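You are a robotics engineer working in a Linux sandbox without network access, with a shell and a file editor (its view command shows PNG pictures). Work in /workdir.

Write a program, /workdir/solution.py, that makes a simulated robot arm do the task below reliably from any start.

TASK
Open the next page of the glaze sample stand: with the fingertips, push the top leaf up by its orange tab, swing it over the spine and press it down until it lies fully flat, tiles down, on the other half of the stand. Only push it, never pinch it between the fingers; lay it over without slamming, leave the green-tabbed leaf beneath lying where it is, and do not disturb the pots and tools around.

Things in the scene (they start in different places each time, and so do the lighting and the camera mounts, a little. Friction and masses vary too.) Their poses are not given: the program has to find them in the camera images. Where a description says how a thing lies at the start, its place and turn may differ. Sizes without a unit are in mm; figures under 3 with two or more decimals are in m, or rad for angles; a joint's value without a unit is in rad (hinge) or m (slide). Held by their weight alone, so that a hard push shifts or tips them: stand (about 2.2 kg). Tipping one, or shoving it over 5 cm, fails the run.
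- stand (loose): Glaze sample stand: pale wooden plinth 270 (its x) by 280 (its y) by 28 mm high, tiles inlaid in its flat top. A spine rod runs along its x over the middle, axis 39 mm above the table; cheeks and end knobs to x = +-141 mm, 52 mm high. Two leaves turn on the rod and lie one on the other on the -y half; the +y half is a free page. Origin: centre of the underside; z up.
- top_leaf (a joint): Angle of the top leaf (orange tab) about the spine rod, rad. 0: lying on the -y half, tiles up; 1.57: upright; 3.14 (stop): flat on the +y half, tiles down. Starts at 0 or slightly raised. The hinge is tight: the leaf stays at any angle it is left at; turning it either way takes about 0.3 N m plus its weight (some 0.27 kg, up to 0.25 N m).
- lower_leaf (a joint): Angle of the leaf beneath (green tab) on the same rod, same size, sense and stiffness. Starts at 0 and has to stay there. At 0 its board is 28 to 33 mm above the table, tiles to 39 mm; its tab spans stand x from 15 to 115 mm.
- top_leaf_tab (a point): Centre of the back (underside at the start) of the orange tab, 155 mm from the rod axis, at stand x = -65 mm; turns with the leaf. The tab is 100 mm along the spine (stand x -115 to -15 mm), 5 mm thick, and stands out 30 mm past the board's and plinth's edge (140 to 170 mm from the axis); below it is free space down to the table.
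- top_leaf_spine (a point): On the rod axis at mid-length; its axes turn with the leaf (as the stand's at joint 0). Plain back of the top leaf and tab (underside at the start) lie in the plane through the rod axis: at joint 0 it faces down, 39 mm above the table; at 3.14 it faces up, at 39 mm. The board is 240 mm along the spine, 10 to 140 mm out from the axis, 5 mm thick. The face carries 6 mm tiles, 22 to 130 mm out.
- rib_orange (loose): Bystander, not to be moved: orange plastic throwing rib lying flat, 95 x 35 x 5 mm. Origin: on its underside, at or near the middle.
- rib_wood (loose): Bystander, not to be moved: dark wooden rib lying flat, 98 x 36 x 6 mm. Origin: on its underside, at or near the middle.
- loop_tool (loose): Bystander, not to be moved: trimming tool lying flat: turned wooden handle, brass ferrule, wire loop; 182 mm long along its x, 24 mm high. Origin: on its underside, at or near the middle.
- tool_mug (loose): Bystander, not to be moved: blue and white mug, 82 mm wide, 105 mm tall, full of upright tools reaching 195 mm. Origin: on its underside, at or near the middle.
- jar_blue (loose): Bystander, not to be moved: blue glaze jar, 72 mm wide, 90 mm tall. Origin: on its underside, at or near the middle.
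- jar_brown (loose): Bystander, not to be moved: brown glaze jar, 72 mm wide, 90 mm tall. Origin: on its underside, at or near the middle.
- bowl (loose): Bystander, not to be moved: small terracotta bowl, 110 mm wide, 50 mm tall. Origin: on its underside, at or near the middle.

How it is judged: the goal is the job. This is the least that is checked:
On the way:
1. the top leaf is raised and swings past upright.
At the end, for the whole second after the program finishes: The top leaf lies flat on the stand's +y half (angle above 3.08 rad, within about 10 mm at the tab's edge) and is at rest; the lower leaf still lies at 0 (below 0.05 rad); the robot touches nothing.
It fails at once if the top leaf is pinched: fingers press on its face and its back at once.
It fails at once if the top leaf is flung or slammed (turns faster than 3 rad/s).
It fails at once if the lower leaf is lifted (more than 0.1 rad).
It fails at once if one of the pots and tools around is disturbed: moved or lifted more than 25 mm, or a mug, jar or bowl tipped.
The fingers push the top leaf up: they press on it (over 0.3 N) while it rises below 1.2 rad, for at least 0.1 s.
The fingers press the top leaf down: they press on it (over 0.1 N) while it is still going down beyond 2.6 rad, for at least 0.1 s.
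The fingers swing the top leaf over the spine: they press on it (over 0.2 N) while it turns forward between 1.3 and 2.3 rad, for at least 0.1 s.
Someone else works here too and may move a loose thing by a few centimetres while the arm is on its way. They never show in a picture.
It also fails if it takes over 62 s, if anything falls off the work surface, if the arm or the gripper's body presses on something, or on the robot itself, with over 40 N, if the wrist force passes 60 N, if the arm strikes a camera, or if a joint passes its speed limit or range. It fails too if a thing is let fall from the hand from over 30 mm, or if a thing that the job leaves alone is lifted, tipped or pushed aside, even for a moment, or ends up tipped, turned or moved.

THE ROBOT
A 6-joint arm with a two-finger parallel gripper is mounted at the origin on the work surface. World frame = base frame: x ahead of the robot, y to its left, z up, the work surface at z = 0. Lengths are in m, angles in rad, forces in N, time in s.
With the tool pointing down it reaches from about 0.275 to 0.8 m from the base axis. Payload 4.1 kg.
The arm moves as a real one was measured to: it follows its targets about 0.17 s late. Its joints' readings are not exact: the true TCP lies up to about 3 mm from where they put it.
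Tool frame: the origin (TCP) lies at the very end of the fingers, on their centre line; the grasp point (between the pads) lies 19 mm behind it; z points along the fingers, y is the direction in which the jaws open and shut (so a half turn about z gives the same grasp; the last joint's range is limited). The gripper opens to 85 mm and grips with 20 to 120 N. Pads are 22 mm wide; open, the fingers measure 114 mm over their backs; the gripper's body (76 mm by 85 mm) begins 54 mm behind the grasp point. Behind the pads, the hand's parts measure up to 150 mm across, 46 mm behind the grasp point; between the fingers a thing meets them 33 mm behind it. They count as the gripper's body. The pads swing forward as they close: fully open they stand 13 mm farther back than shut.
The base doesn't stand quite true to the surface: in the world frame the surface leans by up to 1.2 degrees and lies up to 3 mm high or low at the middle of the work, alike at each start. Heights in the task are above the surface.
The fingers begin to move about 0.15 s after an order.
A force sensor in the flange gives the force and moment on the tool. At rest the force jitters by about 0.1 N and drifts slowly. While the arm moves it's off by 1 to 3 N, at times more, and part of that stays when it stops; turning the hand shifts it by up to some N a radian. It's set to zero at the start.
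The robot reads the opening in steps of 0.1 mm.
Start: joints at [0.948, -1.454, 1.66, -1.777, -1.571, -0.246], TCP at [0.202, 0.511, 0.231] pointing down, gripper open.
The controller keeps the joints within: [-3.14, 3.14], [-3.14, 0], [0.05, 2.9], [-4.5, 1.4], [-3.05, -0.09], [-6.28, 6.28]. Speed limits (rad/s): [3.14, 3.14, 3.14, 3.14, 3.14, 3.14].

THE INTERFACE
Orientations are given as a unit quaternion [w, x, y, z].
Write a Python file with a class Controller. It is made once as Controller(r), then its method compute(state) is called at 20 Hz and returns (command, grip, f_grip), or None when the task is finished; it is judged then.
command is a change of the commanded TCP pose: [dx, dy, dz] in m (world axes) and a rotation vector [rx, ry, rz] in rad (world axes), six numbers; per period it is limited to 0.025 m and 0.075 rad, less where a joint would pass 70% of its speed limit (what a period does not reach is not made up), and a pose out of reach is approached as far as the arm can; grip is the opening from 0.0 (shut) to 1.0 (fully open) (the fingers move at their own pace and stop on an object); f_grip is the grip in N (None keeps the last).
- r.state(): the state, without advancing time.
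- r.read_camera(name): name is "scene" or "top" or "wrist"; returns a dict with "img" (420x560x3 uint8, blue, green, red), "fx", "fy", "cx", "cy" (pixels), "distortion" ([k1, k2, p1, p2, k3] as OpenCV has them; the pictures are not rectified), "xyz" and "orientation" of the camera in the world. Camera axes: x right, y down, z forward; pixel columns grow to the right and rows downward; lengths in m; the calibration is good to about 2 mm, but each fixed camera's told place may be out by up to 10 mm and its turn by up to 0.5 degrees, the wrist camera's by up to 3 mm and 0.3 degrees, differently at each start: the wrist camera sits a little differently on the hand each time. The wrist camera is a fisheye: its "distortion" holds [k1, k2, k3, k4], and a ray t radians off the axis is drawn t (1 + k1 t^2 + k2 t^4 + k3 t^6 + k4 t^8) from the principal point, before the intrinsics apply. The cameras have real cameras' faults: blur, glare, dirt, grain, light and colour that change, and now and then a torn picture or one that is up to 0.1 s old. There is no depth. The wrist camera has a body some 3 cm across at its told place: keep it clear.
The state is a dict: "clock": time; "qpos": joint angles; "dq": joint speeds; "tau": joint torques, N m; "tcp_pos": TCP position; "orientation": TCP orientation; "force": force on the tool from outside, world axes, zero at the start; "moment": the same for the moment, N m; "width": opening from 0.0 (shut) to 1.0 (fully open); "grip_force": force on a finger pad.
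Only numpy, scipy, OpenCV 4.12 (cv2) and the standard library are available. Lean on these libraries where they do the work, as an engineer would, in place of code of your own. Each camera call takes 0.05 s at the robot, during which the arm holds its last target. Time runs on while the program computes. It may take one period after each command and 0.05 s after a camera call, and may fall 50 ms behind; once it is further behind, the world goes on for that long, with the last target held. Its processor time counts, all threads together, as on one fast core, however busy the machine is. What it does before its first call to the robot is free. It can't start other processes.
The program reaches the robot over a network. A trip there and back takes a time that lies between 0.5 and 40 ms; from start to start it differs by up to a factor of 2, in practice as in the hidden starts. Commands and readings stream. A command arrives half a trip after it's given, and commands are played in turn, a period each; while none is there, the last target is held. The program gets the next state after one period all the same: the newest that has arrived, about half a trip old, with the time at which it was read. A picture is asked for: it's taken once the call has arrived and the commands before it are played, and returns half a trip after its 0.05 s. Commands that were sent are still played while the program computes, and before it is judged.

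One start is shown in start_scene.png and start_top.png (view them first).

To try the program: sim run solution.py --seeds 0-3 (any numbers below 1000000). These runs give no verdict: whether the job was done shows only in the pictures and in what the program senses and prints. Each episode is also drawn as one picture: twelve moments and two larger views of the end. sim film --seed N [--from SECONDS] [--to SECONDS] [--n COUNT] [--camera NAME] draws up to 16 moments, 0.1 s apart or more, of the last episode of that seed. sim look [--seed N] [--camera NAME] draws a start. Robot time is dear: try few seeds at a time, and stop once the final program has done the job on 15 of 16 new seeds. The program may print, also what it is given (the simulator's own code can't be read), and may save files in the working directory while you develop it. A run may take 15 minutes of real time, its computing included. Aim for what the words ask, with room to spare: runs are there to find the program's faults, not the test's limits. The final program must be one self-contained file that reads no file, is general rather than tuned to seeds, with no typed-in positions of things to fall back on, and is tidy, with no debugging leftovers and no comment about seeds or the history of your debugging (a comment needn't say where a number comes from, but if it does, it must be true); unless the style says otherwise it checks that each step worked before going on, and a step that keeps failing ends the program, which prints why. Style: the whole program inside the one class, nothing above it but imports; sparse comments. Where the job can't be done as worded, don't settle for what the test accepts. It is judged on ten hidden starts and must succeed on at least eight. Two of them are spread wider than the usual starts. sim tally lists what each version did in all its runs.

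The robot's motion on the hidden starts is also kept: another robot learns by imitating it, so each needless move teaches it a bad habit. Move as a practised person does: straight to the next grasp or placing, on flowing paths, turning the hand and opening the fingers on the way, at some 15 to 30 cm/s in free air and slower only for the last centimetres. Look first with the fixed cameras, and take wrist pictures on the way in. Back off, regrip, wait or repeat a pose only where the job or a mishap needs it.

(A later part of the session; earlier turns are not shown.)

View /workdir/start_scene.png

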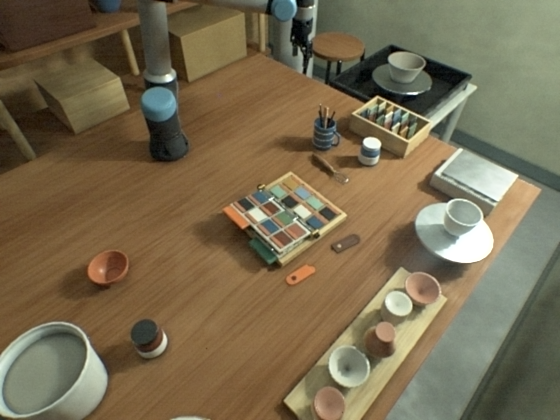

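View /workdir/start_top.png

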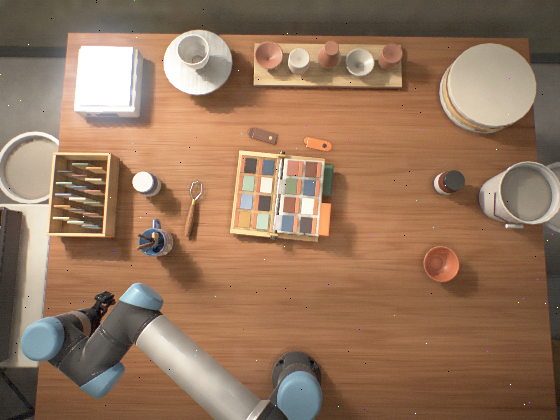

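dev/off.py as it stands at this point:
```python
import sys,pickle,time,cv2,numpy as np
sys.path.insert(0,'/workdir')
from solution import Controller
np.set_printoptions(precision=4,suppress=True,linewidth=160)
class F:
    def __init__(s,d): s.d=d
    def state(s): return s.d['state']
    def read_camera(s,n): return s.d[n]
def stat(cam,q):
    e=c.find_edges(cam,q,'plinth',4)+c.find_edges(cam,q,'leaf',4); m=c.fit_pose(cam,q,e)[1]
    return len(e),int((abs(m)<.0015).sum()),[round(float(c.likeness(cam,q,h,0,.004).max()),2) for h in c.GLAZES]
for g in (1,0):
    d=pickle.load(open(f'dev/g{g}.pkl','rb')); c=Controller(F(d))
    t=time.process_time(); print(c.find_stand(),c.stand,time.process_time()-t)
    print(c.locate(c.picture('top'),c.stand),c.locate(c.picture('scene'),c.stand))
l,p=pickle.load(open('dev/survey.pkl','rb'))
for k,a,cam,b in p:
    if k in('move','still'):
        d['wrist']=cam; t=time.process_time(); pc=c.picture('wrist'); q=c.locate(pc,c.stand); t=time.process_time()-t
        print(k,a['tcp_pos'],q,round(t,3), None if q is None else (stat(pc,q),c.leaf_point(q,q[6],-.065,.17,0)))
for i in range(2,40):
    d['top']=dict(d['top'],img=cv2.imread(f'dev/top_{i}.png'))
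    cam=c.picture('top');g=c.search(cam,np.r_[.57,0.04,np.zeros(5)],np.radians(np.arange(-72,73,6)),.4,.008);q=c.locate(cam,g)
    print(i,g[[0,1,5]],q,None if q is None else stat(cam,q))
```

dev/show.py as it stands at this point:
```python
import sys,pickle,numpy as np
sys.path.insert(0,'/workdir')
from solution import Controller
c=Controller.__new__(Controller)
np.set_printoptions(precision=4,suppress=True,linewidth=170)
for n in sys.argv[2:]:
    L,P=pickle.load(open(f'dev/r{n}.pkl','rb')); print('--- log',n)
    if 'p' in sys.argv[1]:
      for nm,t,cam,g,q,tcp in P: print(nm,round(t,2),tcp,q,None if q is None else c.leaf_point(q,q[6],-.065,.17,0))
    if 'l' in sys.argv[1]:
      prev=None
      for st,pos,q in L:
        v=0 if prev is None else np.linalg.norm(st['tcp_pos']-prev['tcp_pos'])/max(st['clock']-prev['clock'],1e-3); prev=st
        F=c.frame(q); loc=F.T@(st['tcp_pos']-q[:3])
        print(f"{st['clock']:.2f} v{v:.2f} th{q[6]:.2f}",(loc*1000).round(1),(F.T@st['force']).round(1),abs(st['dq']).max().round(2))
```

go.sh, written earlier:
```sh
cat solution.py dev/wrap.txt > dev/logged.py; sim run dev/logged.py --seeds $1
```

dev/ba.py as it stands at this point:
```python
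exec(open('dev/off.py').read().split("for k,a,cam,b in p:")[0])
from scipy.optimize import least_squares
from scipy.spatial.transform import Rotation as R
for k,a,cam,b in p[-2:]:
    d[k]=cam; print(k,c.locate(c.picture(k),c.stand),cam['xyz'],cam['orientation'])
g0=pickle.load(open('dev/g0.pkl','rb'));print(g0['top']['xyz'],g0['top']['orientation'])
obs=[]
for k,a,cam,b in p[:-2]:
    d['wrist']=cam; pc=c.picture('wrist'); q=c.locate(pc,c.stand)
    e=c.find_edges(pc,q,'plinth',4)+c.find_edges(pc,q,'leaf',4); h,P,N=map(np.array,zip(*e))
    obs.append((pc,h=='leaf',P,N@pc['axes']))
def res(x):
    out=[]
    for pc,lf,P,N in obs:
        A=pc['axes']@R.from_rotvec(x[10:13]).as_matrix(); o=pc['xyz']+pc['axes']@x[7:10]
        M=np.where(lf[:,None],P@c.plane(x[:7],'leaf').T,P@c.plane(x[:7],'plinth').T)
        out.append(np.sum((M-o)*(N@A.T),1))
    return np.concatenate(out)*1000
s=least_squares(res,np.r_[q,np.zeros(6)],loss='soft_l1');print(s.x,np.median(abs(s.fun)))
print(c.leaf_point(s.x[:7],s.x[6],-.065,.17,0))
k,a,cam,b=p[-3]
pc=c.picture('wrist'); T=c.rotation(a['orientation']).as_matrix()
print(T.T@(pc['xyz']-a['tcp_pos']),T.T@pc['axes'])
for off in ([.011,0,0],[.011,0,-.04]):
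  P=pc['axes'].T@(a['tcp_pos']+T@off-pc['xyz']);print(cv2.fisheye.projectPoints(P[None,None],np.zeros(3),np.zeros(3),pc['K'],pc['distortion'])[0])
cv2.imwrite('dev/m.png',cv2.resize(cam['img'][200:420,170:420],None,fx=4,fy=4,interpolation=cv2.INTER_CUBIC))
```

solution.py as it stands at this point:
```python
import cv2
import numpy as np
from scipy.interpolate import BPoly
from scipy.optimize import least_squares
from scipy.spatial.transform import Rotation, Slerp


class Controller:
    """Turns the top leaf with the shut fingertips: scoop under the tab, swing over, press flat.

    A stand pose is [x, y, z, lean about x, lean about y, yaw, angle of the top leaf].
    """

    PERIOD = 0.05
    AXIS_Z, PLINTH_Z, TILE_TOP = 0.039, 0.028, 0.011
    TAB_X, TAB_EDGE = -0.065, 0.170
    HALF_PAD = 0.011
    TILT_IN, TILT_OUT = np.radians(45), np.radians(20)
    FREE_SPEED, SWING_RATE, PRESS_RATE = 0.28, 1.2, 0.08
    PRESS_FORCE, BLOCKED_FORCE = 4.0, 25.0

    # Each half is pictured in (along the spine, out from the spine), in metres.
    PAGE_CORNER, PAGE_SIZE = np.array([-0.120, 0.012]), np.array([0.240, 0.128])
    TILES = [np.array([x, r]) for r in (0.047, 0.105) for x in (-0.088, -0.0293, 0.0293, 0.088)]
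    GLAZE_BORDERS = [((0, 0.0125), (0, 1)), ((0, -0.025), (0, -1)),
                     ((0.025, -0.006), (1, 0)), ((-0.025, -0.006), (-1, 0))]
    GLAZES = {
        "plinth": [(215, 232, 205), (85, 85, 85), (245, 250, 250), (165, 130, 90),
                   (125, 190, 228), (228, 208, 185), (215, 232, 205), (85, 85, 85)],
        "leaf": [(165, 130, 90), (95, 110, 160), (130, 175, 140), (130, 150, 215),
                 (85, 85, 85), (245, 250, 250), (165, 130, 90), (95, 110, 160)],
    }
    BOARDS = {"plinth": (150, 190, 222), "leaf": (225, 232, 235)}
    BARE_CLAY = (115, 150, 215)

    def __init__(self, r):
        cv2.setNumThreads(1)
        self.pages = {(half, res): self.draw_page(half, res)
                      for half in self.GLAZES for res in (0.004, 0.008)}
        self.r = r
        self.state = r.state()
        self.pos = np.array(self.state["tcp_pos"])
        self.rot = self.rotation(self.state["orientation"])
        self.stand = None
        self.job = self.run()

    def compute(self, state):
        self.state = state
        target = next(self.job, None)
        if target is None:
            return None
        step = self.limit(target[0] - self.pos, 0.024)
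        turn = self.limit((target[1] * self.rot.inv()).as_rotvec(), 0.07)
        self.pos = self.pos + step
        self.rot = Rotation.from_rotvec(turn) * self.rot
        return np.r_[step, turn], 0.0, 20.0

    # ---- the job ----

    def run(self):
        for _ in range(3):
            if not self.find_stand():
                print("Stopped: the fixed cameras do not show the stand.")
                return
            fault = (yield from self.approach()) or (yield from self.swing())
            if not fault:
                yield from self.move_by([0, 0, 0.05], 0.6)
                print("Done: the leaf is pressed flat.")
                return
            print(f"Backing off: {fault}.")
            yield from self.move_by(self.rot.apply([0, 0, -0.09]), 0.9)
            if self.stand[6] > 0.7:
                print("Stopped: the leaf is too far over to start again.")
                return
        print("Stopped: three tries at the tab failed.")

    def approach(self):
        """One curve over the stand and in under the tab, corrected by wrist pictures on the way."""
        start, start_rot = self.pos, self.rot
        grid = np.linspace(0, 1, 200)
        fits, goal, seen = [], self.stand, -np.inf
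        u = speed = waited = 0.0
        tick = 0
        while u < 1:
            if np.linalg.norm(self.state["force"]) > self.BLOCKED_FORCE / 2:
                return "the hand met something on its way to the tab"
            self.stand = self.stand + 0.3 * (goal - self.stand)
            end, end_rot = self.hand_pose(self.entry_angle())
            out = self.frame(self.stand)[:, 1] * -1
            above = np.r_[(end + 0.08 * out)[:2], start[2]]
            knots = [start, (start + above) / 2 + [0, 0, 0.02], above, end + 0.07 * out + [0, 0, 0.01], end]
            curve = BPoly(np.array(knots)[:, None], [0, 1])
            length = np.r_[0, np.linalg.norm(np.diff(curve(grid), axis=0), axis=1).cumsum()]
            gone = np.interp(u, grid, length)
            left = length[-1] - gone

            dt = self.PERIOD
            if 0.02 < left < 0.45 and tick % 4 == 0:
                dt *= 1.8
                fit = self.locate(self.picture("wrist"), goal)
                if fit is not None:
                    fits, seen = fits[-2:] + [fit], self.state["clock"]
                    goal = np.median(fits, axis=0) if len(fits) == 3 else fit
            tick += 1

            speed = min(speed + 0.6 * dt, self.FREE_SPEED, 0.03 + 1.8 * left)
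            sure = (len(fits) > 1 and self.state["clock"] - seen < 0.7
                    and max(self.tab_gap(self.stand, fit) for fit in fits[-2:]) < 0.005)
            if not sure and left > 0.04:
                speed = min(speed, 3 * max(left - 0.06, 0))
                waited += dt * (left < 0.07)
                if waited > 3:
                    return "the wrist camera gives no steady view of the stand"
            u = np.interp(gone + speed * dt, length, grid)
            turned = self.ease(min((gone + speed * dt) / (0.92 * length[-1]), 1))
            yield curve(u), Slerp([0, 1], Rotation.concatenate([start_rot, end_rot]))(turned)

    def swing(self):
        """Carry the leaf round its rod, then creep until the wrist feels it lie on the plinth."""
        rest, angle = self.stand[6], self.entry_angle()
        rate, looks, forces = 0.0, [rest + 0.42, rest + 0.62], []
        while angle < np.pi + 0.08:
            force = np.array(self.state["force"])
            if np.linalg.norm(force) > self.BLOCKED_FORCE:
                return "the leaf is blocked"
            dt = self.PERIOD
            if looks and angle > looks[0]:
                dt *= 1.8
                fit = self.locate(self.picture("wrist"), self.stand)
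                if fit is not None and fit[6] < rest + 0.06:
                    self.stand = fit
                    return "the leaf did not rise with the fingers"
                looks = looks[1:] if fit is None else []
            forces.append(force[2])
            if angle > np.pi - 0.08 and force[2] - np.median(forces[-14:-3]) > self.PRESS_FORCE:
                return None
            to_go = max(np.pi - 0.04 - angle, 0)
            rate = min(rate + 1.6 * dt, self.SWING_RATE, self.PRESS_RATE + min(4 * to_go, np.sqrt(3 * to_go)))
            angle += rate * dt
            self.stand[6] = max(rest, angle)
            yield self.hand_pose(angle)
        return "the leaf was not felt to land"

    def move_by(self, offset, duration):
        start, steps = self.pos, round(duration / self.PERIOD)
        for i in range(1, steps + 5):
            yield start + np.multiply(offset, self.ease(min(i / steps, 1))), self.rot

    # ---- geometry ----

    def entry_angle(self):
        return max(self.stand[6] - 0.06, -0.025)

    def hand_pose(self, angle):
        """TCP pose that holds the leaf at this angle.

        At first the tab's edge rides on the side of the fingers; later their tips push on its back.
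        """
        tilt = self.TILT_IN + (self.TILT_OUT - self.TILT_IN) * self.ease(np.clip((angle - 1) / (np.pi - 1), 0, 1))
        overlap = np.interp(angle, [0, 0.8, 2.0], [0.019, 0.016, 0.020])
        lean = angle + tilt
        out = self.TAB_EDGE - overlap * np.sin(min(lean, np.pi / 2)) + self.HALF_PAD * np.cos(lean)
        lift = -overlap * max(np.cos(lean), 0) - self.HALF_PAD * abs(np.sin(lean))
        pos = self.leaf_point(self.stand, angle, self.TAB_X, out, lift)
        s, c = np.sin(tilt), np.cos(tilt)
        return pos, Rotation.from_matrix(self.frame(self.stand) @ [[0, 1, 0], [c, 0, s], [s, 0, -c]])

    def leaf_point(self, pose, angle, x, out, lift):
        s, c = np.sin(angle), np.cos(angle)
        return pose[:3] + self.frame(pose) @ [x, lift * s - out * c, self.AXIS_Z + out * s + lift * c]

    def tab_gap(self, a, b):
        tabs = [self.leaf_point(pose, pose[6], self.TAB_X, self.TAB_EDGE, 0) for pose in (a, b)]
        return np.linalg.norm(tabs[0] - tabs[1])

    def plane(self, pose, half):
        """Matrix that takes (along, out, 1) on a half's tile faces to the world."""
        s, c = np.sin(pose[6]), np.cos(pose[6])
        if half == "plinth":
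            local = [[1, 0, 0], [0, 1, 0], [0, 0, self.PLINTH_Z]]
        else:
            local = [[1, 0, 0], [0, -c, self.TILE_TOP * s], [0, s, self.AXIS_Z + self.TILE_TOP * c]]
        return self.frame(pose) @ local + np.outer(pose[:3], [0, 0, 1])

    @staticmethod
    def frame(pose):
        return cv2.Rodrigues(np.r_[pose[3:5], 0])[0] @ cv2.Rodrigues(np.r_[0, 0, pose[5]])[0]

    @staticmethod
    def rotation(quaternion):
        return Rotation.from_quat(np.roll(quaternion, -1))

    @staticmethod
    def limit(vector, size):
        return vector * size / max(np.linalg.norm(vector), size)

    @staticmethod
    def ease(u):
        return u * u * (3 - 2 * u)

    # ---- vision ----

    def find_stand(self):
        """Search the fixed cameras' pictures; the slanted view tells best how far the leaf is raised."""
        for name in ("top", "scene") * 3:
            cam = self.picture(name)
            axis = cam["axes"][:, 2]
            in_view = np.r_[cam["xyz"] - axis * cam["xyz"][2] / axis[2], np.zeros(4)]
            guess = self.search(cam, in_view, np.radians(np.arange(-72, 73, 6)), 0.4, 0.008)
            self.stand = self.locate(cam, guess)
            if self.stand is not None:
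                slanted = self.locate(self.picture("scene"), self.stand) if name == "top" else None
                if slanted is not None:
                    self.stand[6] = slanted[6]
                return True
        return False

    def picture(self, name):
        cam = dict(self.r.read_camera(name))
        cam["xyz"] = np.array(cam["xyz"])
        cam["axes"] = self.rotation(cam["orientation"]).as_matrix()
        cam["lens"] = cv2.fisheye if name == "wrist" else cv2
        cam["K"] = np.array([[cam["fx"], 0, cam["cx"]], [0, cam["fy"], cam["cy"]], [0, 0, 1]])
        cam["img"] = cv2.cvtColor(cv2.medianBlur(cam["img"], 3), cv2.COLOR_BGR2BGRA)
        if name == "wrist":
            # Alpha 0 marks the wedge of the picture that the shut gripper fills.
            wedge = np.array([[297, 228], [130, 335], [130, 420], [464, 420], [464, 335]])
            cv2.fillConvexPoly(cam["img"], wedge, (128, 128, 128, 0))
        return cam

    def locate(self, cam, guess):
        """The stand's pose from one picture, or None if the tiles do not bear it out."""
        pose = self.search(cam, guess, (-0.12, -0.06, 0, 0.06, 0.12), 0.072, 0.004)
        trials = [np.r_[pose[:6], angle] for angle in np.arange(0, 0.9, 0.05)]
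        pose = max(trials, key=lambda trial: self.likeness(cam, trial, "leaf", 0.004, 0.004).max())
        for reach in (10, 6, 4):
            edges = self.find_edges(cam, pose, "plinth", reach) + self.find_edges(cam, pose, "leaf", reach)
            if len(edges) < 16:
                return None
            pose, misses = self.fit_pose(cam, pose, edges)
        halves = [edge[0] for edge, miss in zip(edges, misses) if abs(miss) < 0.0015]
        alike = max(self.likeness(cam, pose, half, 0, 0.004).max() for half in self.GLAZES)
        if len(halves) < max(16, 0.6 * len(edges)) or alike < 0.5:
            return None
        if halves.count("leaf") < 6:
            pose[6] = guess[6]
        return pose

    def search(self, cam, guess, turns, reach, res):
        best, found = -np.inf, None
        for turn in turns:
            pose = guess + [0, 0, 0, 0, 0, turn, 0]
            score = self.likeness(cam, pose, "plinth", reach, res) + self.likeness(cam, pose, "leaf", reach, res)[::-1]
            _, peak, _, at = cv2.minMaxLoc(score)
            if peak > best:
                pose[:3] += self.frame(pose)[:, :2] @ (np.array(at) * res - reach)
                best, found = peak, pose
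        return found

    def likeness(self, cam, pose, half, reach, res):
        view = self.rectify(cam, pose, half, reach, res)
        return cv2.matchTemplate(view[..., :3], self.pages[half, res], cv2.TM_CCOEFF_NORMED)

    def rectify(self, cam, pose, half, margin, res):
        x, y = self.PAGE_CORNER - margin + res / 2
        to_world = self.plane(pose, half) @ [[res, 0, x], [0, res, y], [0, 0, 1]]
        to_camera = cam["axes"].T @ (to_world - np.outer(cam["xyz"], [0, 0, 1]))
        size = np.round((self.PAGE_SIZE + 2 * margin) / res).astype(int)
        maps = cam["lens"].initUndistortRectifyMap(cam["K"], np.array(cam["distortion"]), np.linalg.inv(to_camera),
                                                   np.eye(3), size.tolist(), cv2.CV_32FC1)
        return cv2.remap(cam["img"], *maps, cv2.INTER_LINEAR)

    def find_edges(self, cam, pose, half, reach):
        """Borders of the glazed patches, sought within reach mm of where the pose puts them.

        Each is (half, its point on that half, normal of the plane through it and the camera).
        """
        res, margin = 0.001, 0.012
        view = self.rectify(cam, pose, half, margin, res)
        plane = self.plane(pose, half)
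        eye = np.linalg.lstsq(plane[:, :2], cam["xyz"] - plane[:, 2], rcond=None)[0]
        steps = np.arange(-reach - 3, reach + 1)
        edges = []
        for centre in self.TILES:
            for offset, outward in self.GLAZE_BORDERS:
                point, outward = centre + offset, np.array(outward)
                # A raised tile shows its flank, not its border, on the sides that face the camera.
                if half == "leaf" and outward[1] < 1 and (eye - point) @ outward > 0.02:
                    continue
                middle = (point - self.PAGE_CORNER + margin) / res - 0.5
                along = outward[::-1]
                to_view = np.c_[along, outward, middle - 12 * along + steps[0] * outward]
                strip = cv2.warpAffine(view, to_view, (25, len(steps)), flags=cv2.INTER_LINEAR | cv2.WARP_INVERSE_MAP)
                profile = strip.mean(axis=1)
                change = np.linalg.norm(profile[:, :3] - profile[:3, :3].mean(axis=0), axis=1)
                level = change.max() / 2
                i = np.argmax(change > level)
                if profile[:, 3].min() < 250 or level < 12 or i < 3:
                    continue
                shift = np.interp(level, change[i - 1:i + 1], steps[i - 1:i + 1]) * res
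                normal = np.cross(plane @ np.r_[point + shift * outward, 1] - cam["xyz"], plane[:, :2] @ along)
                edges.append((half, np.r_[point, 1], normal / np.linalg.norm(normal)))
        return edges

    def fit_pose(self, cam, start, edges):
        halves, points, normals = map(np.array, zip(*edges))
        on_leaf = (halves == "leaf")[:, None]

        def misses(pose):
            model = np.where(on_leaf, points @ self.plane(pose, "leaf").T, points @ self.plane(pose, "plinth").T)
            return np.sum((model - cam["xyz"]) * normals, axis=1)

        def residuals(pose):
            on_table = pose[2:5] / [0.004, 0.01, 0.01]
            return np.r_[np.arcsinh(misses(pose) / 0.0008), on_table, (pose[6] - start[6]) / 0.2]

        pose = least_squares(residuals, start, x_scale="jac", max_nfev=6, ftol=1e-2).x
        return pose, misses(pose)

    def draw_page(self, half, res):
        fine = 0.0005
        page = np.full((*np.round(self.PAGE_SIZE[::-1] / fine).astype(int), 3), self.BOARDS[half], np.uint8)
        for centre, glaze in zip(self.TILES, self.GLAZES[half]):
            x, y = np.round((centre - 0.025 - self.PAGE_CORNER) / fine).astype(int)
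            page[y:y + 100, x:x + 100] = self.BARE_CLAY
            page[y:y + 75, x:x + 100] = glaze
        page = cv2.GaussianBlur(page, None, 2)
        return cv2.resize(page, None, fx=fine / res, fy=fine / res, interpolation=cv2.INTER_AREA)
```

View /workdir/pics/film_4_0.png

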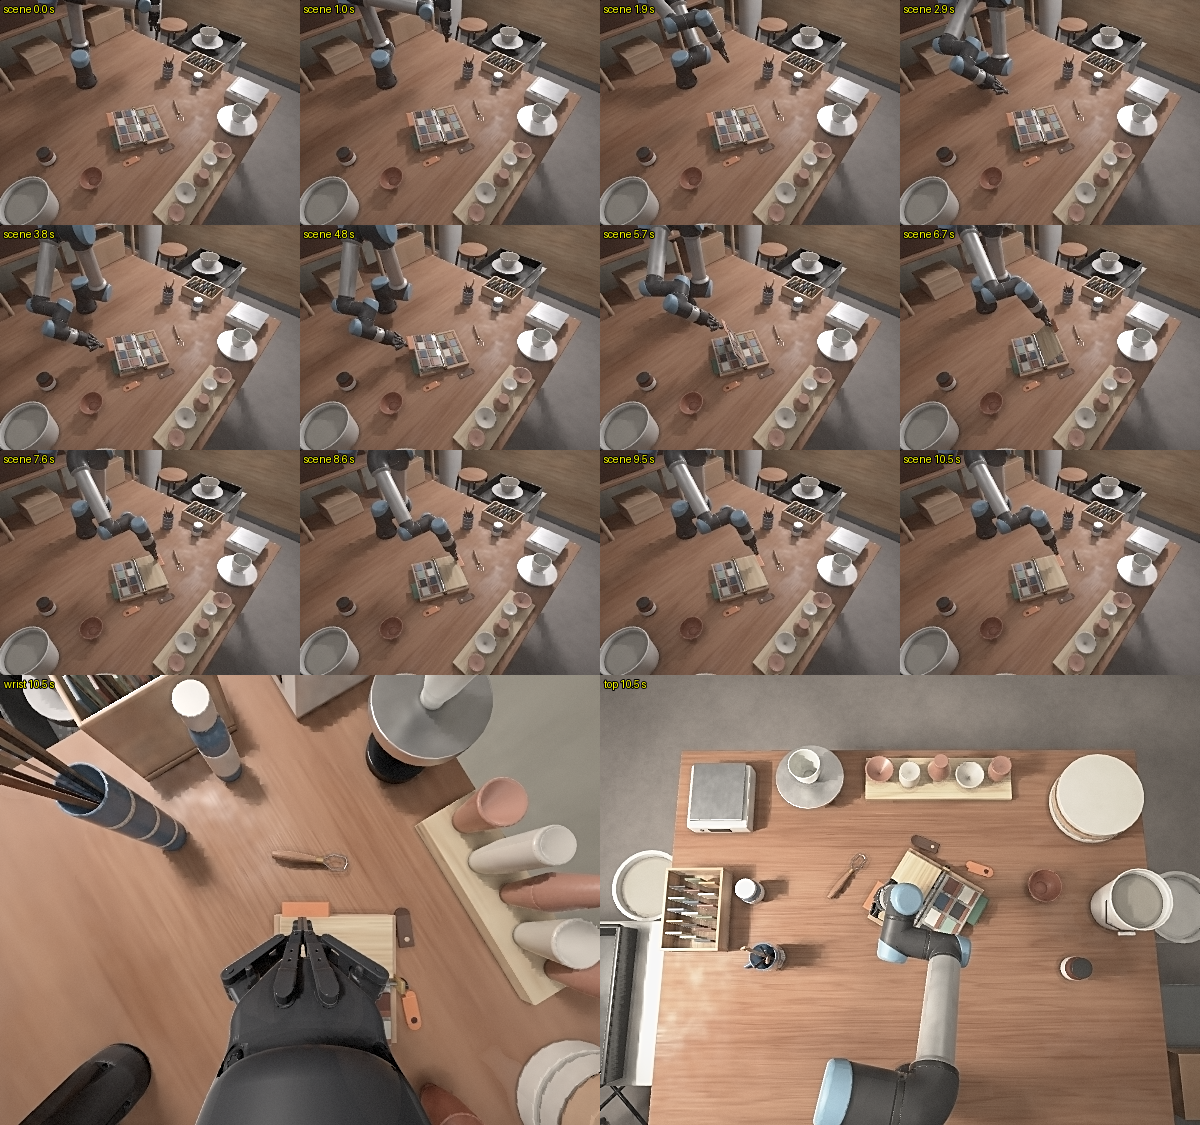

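```bash
cd /workdir; python3 - <<'E'
s=open('solution.py').read()
old=s[s.index("            end, end_rot = self.hand_pose"):s.index("            length = np.r_")]
s=s.replace(old,'''            end, end_rot = self.hand_pose(self.entry_angle())
            curve = self.curve_to(start, end)
''')
s=s.replace('''    def hand_pose(self''','''    def curve_to(self, start, end):
        """Stays high past the pots, bows away from the arm's base and hooks in from outside the tab."""
        out = -self.frame(self.stand)[:, 1]
        above = np.r_[(end + 0.07 * out)[:2], start[2]]
        near, far = (start + share * (above - start) + [0, 0, 0.015] for share in (0.3, 0.6))
        far[:2] *= max(1, min(np.hypot(*start[:2]), 0.6) / np.hypot(*far[:2]))
        knots = [start, near, far, above, end + 0.065 * out + [0, 0, 0.01], end]
        return BPoly(np.array(knots)[:, None], [0, 1])

    def hand_pose(self''')
open('solution.py','w').write(s)
E
cat > dev/kin.py <<'E'
import sys,pickle,numpy as np,itertools
sys.path.insert(0,'/workdir')
from solution import Controller
from scipy.spatial.transform import Rotation as R
np.set_printoptions(precision=3,suppress=True,linewidth=170)
D=[.1625,0,0,.1333,.0997,.0996];A=[0,-.425,-.3922,0,0,0];AL=[np.pi/2,0,0,np.pi/2,-np.pi/2,0]
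def fks(q):
    T=np.diag([-1.,-1,1,1]);o=[T]
    for t,d,a,al in zip(q,D,A,AL):
        c,s,ca,sa=np.cos(t),np.sin(t),np.cos(al),np.sin(al)
        T=T@np.array([[c,-s*ca,s*sa,a*c],[s,c*ca,-c*sa,a*s],[0,sa,ca,d],[0,0,0,1]]);o.append(T)
    return o
st0=pickle.load(open('dev/g0.pkl','rb'))['state']
T0=np.eye(4);T0[:3,:3]=Controller.rotation(st0['orientation']).as_matrix();T0[:3,3]=st0['tcp_pos']
TOOL=np.linalg.inv(fks(st0['qpos'])[-1])@T0
def ik(q,p,r):
    for _ in range(4):
        F=fks(q);T=F[-1]@TOOL
        J=np.array([np.r_[np.cross(f[:3,2],T[:3,3]-f[:3,3]),f[:3,2]] for f in F[:6]]).T
        q=q+np.linalg.solve(J,np.r_[p-T[:3,3],R.from_matrix(r@T[:3,:3].T).as_rotvec()])
    return q
class Fake:
    def state(s): return st0
def sim(pose):
    c=Controller(Fake()); c.picture=lambda n:None
    def fs(): c.stand=pose.copy(); return True
    c.find_stand=fs
    c.locate=lambda cam,g: g.copy()
    st=dict(st0);q=st0['qpos'].copy();out=[]
    for i in range(400):
        st=dict(st,clock=i*.05,tcp_pos=c.pos,force=np.array([0,0,10.*(c.stand is not None and c.stand[6]>3.14)]))
        if c.compute(st) is None: break
        q2=ik(q,c.pos,c.rot.as_matrix());F=fks(q2)
        loc=c.frame(pose).T@(c.pos+c.rot.apply([.011,0,0])-pose[:3])
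        tab=np.array([-.17*np.cos(pose[6]),.039+.17*np.sin(pose[6])])
        out.append([abs(q2-q).max()/.05,np.hypot(*F[5][:2,3]),q2[2],q2[4],min(F[4][2,3],F[5][2,3]),q2[3],
           np.linalg.norm(loc[1:]-tab) if c.stand[6]==pose[6] and loc[2]>tab[1]-.005 else 1, c.pos[2] if c.pos[1]>.33 and c.stand[6]<.5 else 1,-loc[1]]);q=q2
    o=np.array(out)
    return len(o)*.05,o[:,0].max(),o[:,1].min(),o[:,2].min(),o[:,2].max(),o[:,3].min(),o[:,3].max(),o[:,4].min(),o[:,6].min(),o[:,7].min(),o[:,8].max()
if __name__=='__main__':
  print(TOOL)
  import io,contextlib
  print('T dq wristR q3min q3max q5min q5max wristZ tabclear zmug out')
  for x,y,yaw in itertools.product((.42,.55,.72),(-.13,.2),(-.85,-.4,0,.75)):
    with contextlib.redirect_stdout(io.StringIO()): r=sim(np.array([x,y,0,0,0,yaw,0.]))
    print((x,y,yaw),np.array(r))
E
python3 dev/kin.py
```

```text
[[ 0.     1.     0.    -0.001]
 [-1.     0.    -0.    -0.   ]
 [-0.    -0.     1.     0.173]
 [ 0.     0.     0.     1.   ]]
T dq wristR q3min q3max q5min q5max wristZ tabclear zmug out
(0.42, -0.13, -0.85) [ 8.25   2.95   0.223  1.664  2.528 -1.571 -0.897  0.206  0.007  0.231  0.181]
(0.42, -0.13, -0.4) [ 8.55   1.89   0.296  1.663  2.404 -1.571 -1.049  0.206  0.008  0.231  0.182]
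(0.42, -0.13, 0) [ 8.7    1.5    0.334  1.604  2.423 -1.571 -1.16   0.206  0.009  0.231  0.184]
(0.42, -0.13, 0.75) [ 8.85   1.384  0.369  0.951  2.386 -1.571 -1.277  0.206  0.008  0.231  0.187]
(0.42, 0.2, -0.85) [    7.05  24201.094     0.133 -1605.695    40.761   -15.669   241.969    -0.651     0.008     0.228     0.185]
(0.42, 0.2, -0.4) [ 7.4    3.477  0.237  1.663  2.778 -1.571 -0.81   0.206  0.008  0.231  0.184]
(0.42, 0.2, 0) [ 7.6    2.722  0.356  1.663  2.392 -1.571 -0.908  0.206  0.008  0.231  0.185]
(0.42, 0.2, 0.75) [ 7.8    2.704  0.391  1.501  2.363 -1.571 -1.16   0.206  0.009  0.231  0.188]
(0.55, -0.13, -0.85) [ 8.3    2.116  0.282  1.663  2.411 -1.571 -0.807  0.206  0.008  0.231  0.183]
(0.55, -0.13, -0.4) [ 8.65   1.387  0.33   1.663  2.173 -1.571 -0.939  0.206  0.008  0.231  0.183]
(0.55, -0.13, 0) [ 8.8    1.418  0.363  1.343  2.106 -1.571 -1.105  0.206  0.008  0.231  0.184]
(0.55, -0.13, 0.75) [  8.95  953.903   0.424 -50.182   1.948  -1.571  -1.269   0.087   0.01    0.231   0.184]
(0.55, 0.2, -0.85) [ 7.25   3.081  0.21   1.663  2.938 -1.571 -0.798  0.177  0.009  0.231  0.189]
(0.55, 0.2, -0.4) [ 7.5    2.09   0.336  1.663  2.513 -1.571 -0.787  0.206  0.009  0.231  0.186]
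(0.55, 0.2, 0) [ 7.75   2.195  0.407  1.662  2.077 -1.571 -0.866  0.206  0.008  0.231  0.186]
(0.55, 0.2, 0.75) [ 8.     2.309  0.476  1.026  2.055 -1.571 -1.154  0.206  0.008  0.231  0.186]
(0.72, -0.13, -0.85) [ 8.45   1.374  0.342  1.396  2.239 -1.571 -0.785  0.206  0.008  0.231  0.188]
(0.72, -0.13, -0.4) [ 8.75   1.152  0.371  1.499  2.098 -1.571 -0.853  0.206  0.008  0.231  0.185]
(0.72, -0.13, 0) [ 9.     1.459  0.397  0.796  2.022 -1.571 -1.009  0.206  0.008  0.231  0.184]
(0.72, -0.13, 0.75) [    9.2   20818.291     0.134   -78.581   383.075    -5.631   124.941    -0.624     0.007     0.231     0.182]
(0.72, 0.2, -0.85) [ 7.5    1.929  0.357  1.193  2.485 -1.571 -0.891  0.16   0.009  0.231  0.198]
(0.72, 0.2, -0.4) [ 7.8    1.494  0.413  1.337  2.111 -1.571 -0.785  0.206  0.009  0.231  0.19 ]
(0.72, 0.2, 0) [ 8.05   1.704  0.447  1.439  1.944 -1.571 -0.834  0.206  0.008  0.231  0.188]
(0.72, 0.2, 0.75) [   8.4   2153.201    0.183  -85.352   51.76    -1.571   -1.142   -0.592    0.008    0.231    0.184]
```

```bash
cd /workdir; sed -i 's/(end + 0.07 \* out)\[:2\]/(end + 0.09 * out)[:2]/; s/end + 0.065 \* out + \[0, 0, 0.01\]/end + 0.085 * out + [0, 0, 0.01]/' solution.py
OMP_NUM_THREADS=1 python3 dev/off.py | tail -38 | sed 's/.*\] \[\(.*\)\] (.*/\1/' > dev/poses.txt
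cat > dev/kin2.py <<'E'
from kin import *
import io,contextlib
print('T dq wristR q3min q3max q5min q5max wristZ tabclear zmug out')
for p in np.loadtxt('dev/poses.txt'):
    pose=np.r_[p[:2],0,0,0,p[5],0]
    with contextlib.redirect_stdout(io.StringIO()): r=sim(pose)
    c=Controller.__new__(Controller); t=c.leaf_point(pose,0,-.065,.155,0)
    print(pose[[0,1,5]],t[:2],round(p[5]-np.arctan2(p[1],p[0]),2),np.array(r))
E
python3 dev/kin2.py; sh dev/go.sh 8-11; python3 dev/show.py p 1 2 3 4
```

```text
T dq wristR q3min q3max q5min q5max wristZ tabclear zmug out
[ 0.63  -0.034 -0.075] [ 0.554 -0.184] -0.02 [ 8.6    1.36   0.385  1.46   2.056 -1.571 -0.963  0.206  0.015  0.231  0.196]
[ 0.589 -0.123  0.172] [ 0.551 -0.287] 0.38 [ 8.95   1.305  0.383  0.963  2.042 -1.571 -1.153  0.206  0.014  0.231  0.195]
[ 0.578 -0.066 -0.323] [ 0.467 -0.192] -0.21 [ 8.5    1.601  0.348  1.663  2.144 -1.571 -0.914  0.206  0.015  0.231  0.195]
[ 0.648  0.012 -0.429] [ 0.525 -0.102] -0.45 [ 8.25   1.596  0.364  1.663  2.148 -1.571 -0.816  0.206  0.015  0.231  0.197]
[ 0.631 -0.03  -0.331] [ 0.519 -0.156] -0.28 [ 8.45   1.509  0.364  1.663  2.121 -1.571 -0.866  0.206  0.014  0.231  0.196]
[ 0.491 -0.    -0.025] [ 0.422 -0.154] -0.02 [ 8.45   1.762  0.364  1.663  2.284 -1.571 -1.041  0.206  0.014  0.231  0.195]
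[0.456 0.21  0.629] [0.495 0.047] 0.2 [ 7.9    2.588  0.431  1.489  2.269 -1.571 -1.126  0.206  0.014  0.231  0.2  ]
[ 0.52  -0.051  0.285] [ 0.501 -0.218] 0.38 [ 8.7    1.487  0.391  1.238  2.221 -1.571 -1.167  0.206  0.014  0.231  0.196]
[0.665 0.048 0.018] [ 0.603 -0.108] -0.05 [ 8.45   1.543  0.412  1.409  2.004 -1.571 -0.935  0.206  0.015  0.231  0.197]
[ 0.52   0.082 -0.058] [ 0.447 -0.069] -0.21 [ 8.15   2.132  0.377  1.663  2.168 -1.571 -0.944  0.206  0.014  0.231  0.196]
[ 0.637  0.142 -0.157] [ 0.549 -0.001] -0.38 [ 8.05   1.82   0.404  1.662  2.058 -1.571 -0.832  0.206  0.014  0.231  0.198]
[0.507 0.168 0.164] [0.468 0.004] -0.15 [ 7.95   2.312  0.41   1.663  2.158 -1.571 -0.962  0.206  0.015  0.231  0.198]
[0.668 0.059 0.078] [ 0.616 -0.1  ] -0.01 [ 8.45   1.555  0.419  1.331  1.986 -1.571 -0.95   0.206  0.015  0.231  0.197]
[ 0.543 -0.066 -0.364] [ 0.427 -0.188] -0.24 [ 8.45   1.675  0.335  1.663  2.172 -1.571 -0.921  0.206  0.015  0.231  0.195]
[ 0.651  0.019 -0.197] [ 0.557 -0.121] -0.23 [ 8.45   1.508  0.387  1.663  2.07  -1.571 -0.878  0.206  0.014  0.231  0.197]
[ 0.624 -0.068 -0.025] [ 0.555 -0.222] 0.08 [ 8.75   1.371  0.382  1.322  2.055 -1.571 -1.009  0.206  0.014  0.231  0.195]
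[ 0.605  0.086 -0.545] [ 0.469 -0.012] -0.69 [ 7.9    1.913  0.337  1.663  2.399 -1.571 -0.788  0.206  0.015  0.231  0.197]
[ 0.611  0.086 -0.714] [0.46  0.011] -0.85 [ 7.8    2.021  0.306  1.663  2.561 -1.571 -0.785  0.206  0.016  0.231  0.198]
[ 0.596 -0.037 -0.076] [ 0.519 -0.187] -0.01 [ 8.6    1.602  0.377  1.537  2.072 -1.571 -0.982  0.206  0.016  0.231  0.196]
[ 0.589  0.012 -0.8  ] [ 0.432 -0.049] -0.82 [ 7.95   2.181  0.284  1.663  2.581 -1.571 -0.785  0.206  0.014  0.231  0.197]
[ 0.538  0.003 -0.195] [ 0.444 -0.136] -0.2 [ 8.35   1.912  0.358  1.663  2.141 -1.571 -0.942  0.206  0.014  0.231  0.195]
[ 0.65   0.016 -0.233] [ 0.551 -0.12 ] -0.26 [ 8.4    1.658  0.383  1.663  2.081 -1.571 -0.868  0.206  0.016  0.231  0.197]
[ 0.478 -0.093  0.079] [ 0.425 -0.253] 0.27 [ 8.7    1.477  0.357  1.473  2.31  -1.571 -1.152  0.206  0.013  0.231  0.195]
[ 0.584 -0.01   0.084] [ 0.532 -0.17 ] 0.1 [ 8.55   1.645  0.392  1.417  2.047 -1.571 -1.038  0.206  0.015  0.231  0.196]
[ 0.576 -0.04  -0.056] [ 0.502 -0.191] 0.01 [ 8.55   1.63   0.374  1.552  2.076 -1.571 -1.003  0.206  0.016  0.231  0.196]
[ 0.709 -0.061 -0.103] [ 0.628 -0.208] -0.02 [ 8.75   1.279  0.395  1.222  2.035 -1.571 -0.932  0.206  0.016  0.231  0.196]
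[0.517 0.136 0.064] [ 0.462 -0.023] -0.19 [ 8.     2.185  0.397  1.663  2.151 -1.571 -0.947  0.206  0.015  0.231  0.197]
[ 0.564 -0.076  0.057] [ 0.508 -0.234] 0.19 [ 8.7    1.426  0.376  1.344  2.093 -1.571 -1.084  0.206  0.013  0.231  0.195]
[0.467 0.07  0.588] [ 0.499 -0.095] 0.44 [ 8.3    2.074  0.395  1.318  2.345 -1.571 -1.184  0.206  0.015  0.231  0.198]
[ 0.586 -0.097 -0.241] [ 0.486 -0.232] -0.08 [ 8.65   1.364  0.352  1.633  2.121 -1.571 -0.959  0.206  0.015  0.231  0.195]
[0.515 0.077 0.242] [ 0.49  -0.089] 0.09 [ 8.25   1.988  0.406  1.575  2.215 -1.571 -1.07   0.206  0.015  0.231  0.197]
[ 0.634  0.009 -0.086] [ 0.556 -0.14 ] -0.1 [ 8.45   1.557  0.391  1.562  2.05  -1.571 -0.93   0.206  0.013  0.231  0.196]
[0.538 0.173 0.161] [0.499 0.01 ] -0.15 [ 8.     2.236  0.417  1.662  2.072 -1.571 -0.945  0.206  0.016  0.231  0.198]
[ 0.427 -0.099 -0.03 ] [ 0.357 -0.252] 0.2 [ 8.7    1.504  0.335  1.663  2.426 -1.571 -1.148  0.206  0.014  0.231  0.195]
[ 0.617  0.037 -0.357] [ 0.502 -0.086] -0.42 [ 8.2    1.71   0.366  1.663  2.143 -1.571 -0.833  0.206  0.015  0.231  0.197]
[ 0.576 -0.099  0.252] [ 0.551 -0.265] 0.42 [ 8.9    1.293  0.391  0.963  2.058 -1.571 -1.169  0.206  0.013  0.231  0.195]
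[0.574 0.062 0.295] [ 0.557 -0.106] 0.19 [ 8.4    1.696  0.42   1.315  2.072 -1.571 -1.079  0.206  0.015  0.231  0.196]
[ 0.626 -0.043  0.051] [ 0.569 -0.202] 0.12 [ 8.7    1.387  0.393  1.266  2.033 -1.571 -1.024  0.206  0.014  0.231  0.196]
seed 8: ran (20.36 s, 0.38 s of it while the program computed)
  peaks (forces smoothed over 0.04 s; joint_speed as a share of its limit): {'wrist_N': 1.94, 'joint_speed': 0.48}
  printed:
    Backing off: the wrist camera gives no steady view of the stand.
    Backing off: the wrist camera gives no steady view of the stand.
    Backing off: the wrist camera gives no steady view of the stand.
    Stopped: three tries at the tab failed.
    log 4
seed 9: ran (10.96 s, 0.12 s of it while the program computed)
  peaks (forces smoothed over 0.04 s; joint_speed as a share of its limit): {'wrist_N': 19.83, 'joint_speed': 0.39}
  printed:
    Done: the leaf is pressed flat.
    log 2
seed 10: ran (11.28 s, 0.12 s of it while the program computed)
  peaks (forces smoothed over 0.04 s; joint_speed as a share of its limit): {'wrist_N': 17.42, 'joint_speed': 0.35}
  printed:
    Done: the leaf is pressed flat.
    log 3
seed 11: ran (10.11 s, 0.12 s of it while the program computed)
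  peaks (forces smoothed over 0.04 s; joint_speed as a share of its limit): {'wrist_N': 15.15, 'joint_speed': 0.41}
  printed:
    Done: the leaf is pressed flat.
    log 1
seed 8 drawn, picture: /workdir/pics/film_8_8.png
seed 9 drawn, picture: /workdir/pics/film_8_9.png
seed 10 drawn, picture: /workdir/pics/film_8_10.png
seed 11 drawn, picture: /workdir/pics/film_8_11.png
4 run
--- log 1
top 0.0 [0.2024 0.5114 0.2313] [ 0.5058  0.106  -0.0018  0.0005 -0.0003 -0.0479 -0.032 ] [ 0.4327 -0.0607  0.0317]
scene 0.0 [0.2024 0.5114 0.2313] [ 0.5098  0.0999 -0.0033  0.0004  0.0025 -0.0424  0.0432] [ 0.4378 -0.067   0.0432]
wrist 1.83 [0.3705 0.214  0.2326] [ 0.5229  0.1078  0.0023  0.0006 -0.0042 -0.0275  0.0432] [ 0.453  -0.0602  0.0483]
wrist 2.09 [0.3976 0.1538 0.2242] [ 0.5231  0.1064  0.0001  0.001  -0.0082 -0.0236  0.0432] [ 0.4538 -0.0619  0.0457]
wrist 2.36 [0.4247 0.0902 0.2108] [ 0.5225  0.1058 -0.0011 -0.0019 -0.0116 -0.0204 -0.0026] [ 0.4536 -0.0627  0.037 ]
wrist 2.62 [0.4433 0.0274 0.1898] [ 0.5213  0.1055 -0.0024 -0.0034 -0.0173 -0.0228  0.0104] [ 0.4518 -0.0628  0.0378]
wrist 2.88 [ 0.4533 -0.0315  0.1579] [ 0.5197  0.1059 -0.0031 -0.0022 -0.0253 -0.0251  0.0249] [ 0.4494 -0.0623  0.0387]
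wrist 3.14 [ 0.4559 -0.0784  0.111 ] [ 0.5181  0.1062 -0.0034  0.0011 -0.0287 -0.0256  0.0339] [ 0.4475 -0.0621  0.0391]
wrist 3.4 [ 0.4534 -0.095   0.0633] None None
wrist 3.67 [ 0.4508 -0.088   0.0312] None None
wrist 4.92 [ 0.4494 -0.0508  0.0602] None None
wrist 5.13 [ 0.449  -0.0384  0.0925] [ 0.5184  0.108  -0.0022  0.0025 -0.0278 -0.0324  0.4531] [ 0.4453 -0.0429  0.1088]
--- log 2
top 0.0 [0.2023 0.5114 0.2313] [ 0.5245 -0.0414  0.0007  0.0024 -0.0024  0.2644  0.1154] [ 0.5058 -0.2215  0.0588]
scene 0.0 [0.2023 0.5114 0.2313] [ 0.5088 -0.0376 -0.001   0.0032 -0.0017  0.2716  0.1454] [ 0.4912 -0.2173  0.062 ]
wrist 2.43 [0.4369 0.0591 0.2282] None None
wrist 2.69 [ 0.4614 -0.0018  0.2198] [ 0.5219 -0.0437 -0.001   0.0014 -0.0025  0.3044  0.1454] [ 0.5102 -0.2238  0.0623]
wrist 2.96 [ 0.4838 -0.0647  0.2071] [ 0.5203 -0.0433 -0.0014 -0.0015 -0.0045  0.3073  0.1454] [ 0.509  -0.2232  0.0625]
wrist 3.22 [ 0.5043 -0.1273  0.1883] [ 0.5181 -0.0445  0.0001 -0.0012 -0.0125  0.2979  0.1148] [ 0.5048 -0.225   0.0586]
wrist 3.48 [ 0.5184 -0.1869  0.1604] [ 0.5163 -0.0446 -0.0006  0.0057 -0.0253  0.2954  0.1482] [ 0.5015 -0.2247  0.0621]
wrist 3.74 [ 0.5239 -0.2334  0.1232] None None
wrist 4.0 [ 0.5209 -0.2535  0.0873] None None
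wrist 4.26 [ 0.5151 -0.2514  0.0555] None None
wrist 5.58 [ 0.4998 -0.2093  0.082 ] None None
wrist 5.78 [ 0.495  -0.1941  0.1126] None None
--- log 3
top 0.0 [0.2024 0.5114 0.2313] [ 0.6373  0.0492  0.0001  0.0019 -0.0038  0.0569  0.0791] [ 0.5819 -0.1238  0.052 ]
scene 0.0 [0.2024 0.5114 0.2313] [ 0.6415  0.0595 -0.0004  0.0083 -0.0003  0.0764  0.119 ] [ 0.5895 -0.1142  0.0573]
wrist 2.23 [0.4474 0.1297 0.2293] [ 0.6467  0.0477  0.0016  0.0053 -0.0095  0.0913  0.08  ] [ 0.5969 -0.1273  0.0528]
wrist 2.49 [0.4803 0.072  0.2209] [ 0.6393  0.0511  0.0012  0.0017 -0.0125  0.0866  0.0963] [ 0.5885 -0.1232  0.0556]
wrist 2.76 [0.5149 0.0119 0.2072] [ 0.6388  0.0501  0.0001 -0.0023 -0.0147  0.0877  0.0791] [ 0.5881 -0.1243  0.0522]
wrist 3.02 [ 0.5418 -0.0449  0.1873] [ 0.6378  0.0496 -0.0011 -0.003  -0.0168  0.0892  0.0814] [ 0.5872 -0.1248  0.0514]
wrist 3.27 [ 0.5652 -0.0999  0.1571] [ 0.6359  0.049  -0.0016 -0.004  -0.0205  0.0854  0.1008] [ 0.5844 -0.1248  0.0542]
wrist 3.54 [ 0.5824 -0.1438  0.1123] [ 0.6343  0.049  -0.0026 -0.0052 -0.0173  0.085   0.111 ] [ 0.5828 -0.1246  0.0553]
wrist 3.8 [ 0.5879 -0.1586  0.0756] [ 0.6333  0.0484 -0.0032  0.007  -0.0224  0.0843  0.1379] [ 0.5813 -0.1253  0.0568]
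wrist 4.06 [ 0.5875 -0.1584  0.0584] [ 0.6326  0.0428  0.0013 -0.0015 -0.0143  0.0947  0.0274] [ 0.5833 -0.1324  0.0445]
wrist 4.33 [ 0.5859 -0.1562  0.0508] [ 0.6331  0.0489 -0.0028  0.0079 -0.0223  0.0864  0.1333] [ 0.5815 -0.1251  0.0562]
wrist 4.59 [ 0.5849 -0.1563  0.0504] [ 0.6329  0.0487 -0.0025  0.0068 -0.0239  0.0861  0.1307] [ 0.5812 -0.1252  0.0562]
wrist 4.85 [ 0.5846 -0.154   0.0467] [ 0.633   0.0489 -0.0028  0.0062 -0.0241  0.086   0.131 ] [ 0.5812 -0.125   0.0561]
wrist 6.16 [ 0.5797 -0.1102  0.0752] [ 0.6345  0.0498 -0.0016  0.0022 -0.0216  0.0841  0.3419] [ 0.5811 -0.1154  0.0929]
--- log 4
top 0.0 [0.2024 0.5114 0.2313] [ 0.4448  0.1971 -0.      0.0027 -0.0047  0.6634  0.1611] [0.4966 0.0247 0.066 ]
scene 0.0 [0.2024 0.5114 0.2313] [ 0.4566  0.1961 -0.0091 -0.0046  0.0033  0.6679  0.1997] [0.509  0.0254 0.0643]
wrist 1.64 [0.3788 0.2862 0.2363] [ 0.4472  0.2027 -0.0024  0.0008 -0.0025  0.6838  0.1997] [0.5019 0.0324 0.0703]
wrist 1.9 [0.416  0.2354 0.2311] [ 0.4467  0.2021 -0.0034  0.     -0.0045  0.6882  0.1997] [0.502  0.0321 0.0696]
wrist 2.16 [0.4523 0.1842 0.2211] [ 0.4462  0.2016 -0.0033  0.0025 -0.0109  0.6928  0.1997] [0.5018 0.0317 0.0696]
wrist 2.42 [0.4851 0.1296 0.2039] [ 0.4451  0.2008 -0.003   0.0007 -0.012   0.6935  0.1447] [0.5019 0.0298 0.061 ]
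wrist 2.68 [0.512  0.0747 0.1759] [ 0.4443  0.2003 -0.003   0.0115 -0.0201  0.6968  0.2049] [0.4998 0.0301 0.0698]
wrist 2.94 [0.5275 0.0308 0.136 ] None None
wrist 3.2 [0.5294 0.0131 0.1058] None None
wrist 3.47 [0.5278 0.009  0.0902] None None
wrist 3.73 [0.5264 0.0084 0.0832] None None
wrist 3.99 [0.5256 0.0085 0.08  ] None None
wrist 4.25 [0.5252 0.0086 0.0786] None None
wrist 4.51 [0.5251 0.0086 0.0779] None None
wrist 4.78 [0.525  0.0086 0.0776] None None
wrist 5.03 [0.525  0.0087 0.0775] None None
wrist 5.29 [0.5249 0.0087 0.0775] None None
wrist 5.56 [0.5249 0.0087 0.0774] None None
wrist 5.82 [0.5249 0.0087 0.0774] None None
wrist 6.08 [0.5249 0.0087 0.0774] None None
wrist 6.34 [0.5249 0.0087 0.0774] None None
wrist 6.6 [0.5249 0.0087 0.0774] None None
top 7.77 [ 0.5644 -0.0398  0.1405] [ 0.4447  0.1972 -0.0002  0.002  -0.0033  0.6632  0.1576] [0.4966 0.0248 0.0653]
scene 7.77 [ 0.5644 -0.0398  0.1405] [ 0.4573  0.195  -0.0066 -0.01   -0.0048  0.6714  0.0831] [0.5115 0.0225 0.0485]
wrist 7.77 [ 0.5644 -0.0398  0.1405] None None
wrist 8.26 [ 0.5629 -0.0401  0.1452] None None
wrist 8.52 [ 0.5524 -0.0355  0.1237] None None
wrist 8.78 [ 0.5393 -0.0251  0.0847] None None
wrist 9.04 [ 0.5313 -0.0169  0.0649] None None
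wrist 9.3 [ 0.5273 -0.0123  0.0563] None None
wrist 9.57 [ 0.5253 -0.01    0.0526] None None
wrist 9.82 [ 0.5244 -0.0089  0.051 ] None None
wrist 10.09 [ 0.524  -0.0084  0.0503] None None
wrist 10.35 [ 0.5238 -0.0082  0.05  ] None None
wrist 10.61 [ 0.5237 -0.0081  0.0498] None None
wrist 10.88 [ 0.5237 -0.008   0.0498] None None
wrist 11.13 [ 0.5237 -0.008   0.0497] None None
wrist 11.39 [ 0.5237 -0.008   0.0497] None None
wrist 11.66 [ 0.5237 -0.008   0.0497] None None
wrist 11.92 [ 0.5237 -0.008   0.0497] None None
wrist 12.18 [ 0.5237 -0.008   0.0497] None None
top 13.49 [ 0.5624 -0.0575  0.1126] [ 0.4447  0.1972 -0.      0.0016 -0.0027  0.6627  0.1579] [0.4966 0.0247 0.0655]
scene 13.49 [ 0.5624 -0.0575  0.1126] [ 0.4572  0.1952 -0.0077 -0.0062  0.0072  0.6681  0.1968] [0.51   0.0245 0.0653]
wrist 13.49 [ 0.5624 -0.0575  0.1126] None None
wrist 13.97 [ 0.5613 -0.0554  0.1174] None None
wrist 14.23 [ 0.5505 -0.0394  0.1046] None None
wrist 14.49 [ 0.5379 -0.0254  0.0813] None None
wrist 14.75 [ 0.5311 -0.0175  0.0705] None None
wrist 15.02 [ 0.5278 -0.0135  0.066 ] None None
wrist 15.28 [ 0.5263 -0.0117  0.0642] None None
wrist 15.53 [ 0.5256 -0.0109  0.0633] None None
wrist 15.8 [ 0.5253 -0.0105  0.063 ] None None
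wrist 16.06 [ 0.5251 -0.0103  0.0628] None None
wrist 16.32 [ 0.5251 -0.0102  0.0627] None None
wrist 16.58 [ 0.525  -0.0102  0.0627] None None
wrist 16.84 [ 0.525  -0.0102  0.0627] None None
wrist 17.11 [ 0.525  -0.0102  0.0627] None None
wrist 17.37 [ 0.525  -0.0102  0.0627] None None
wrist 17.62 [ 0.525  -0.0102  0.0627] None None
wrist 17.89 [ 0.525  -0.0102  0.0627] None None
```

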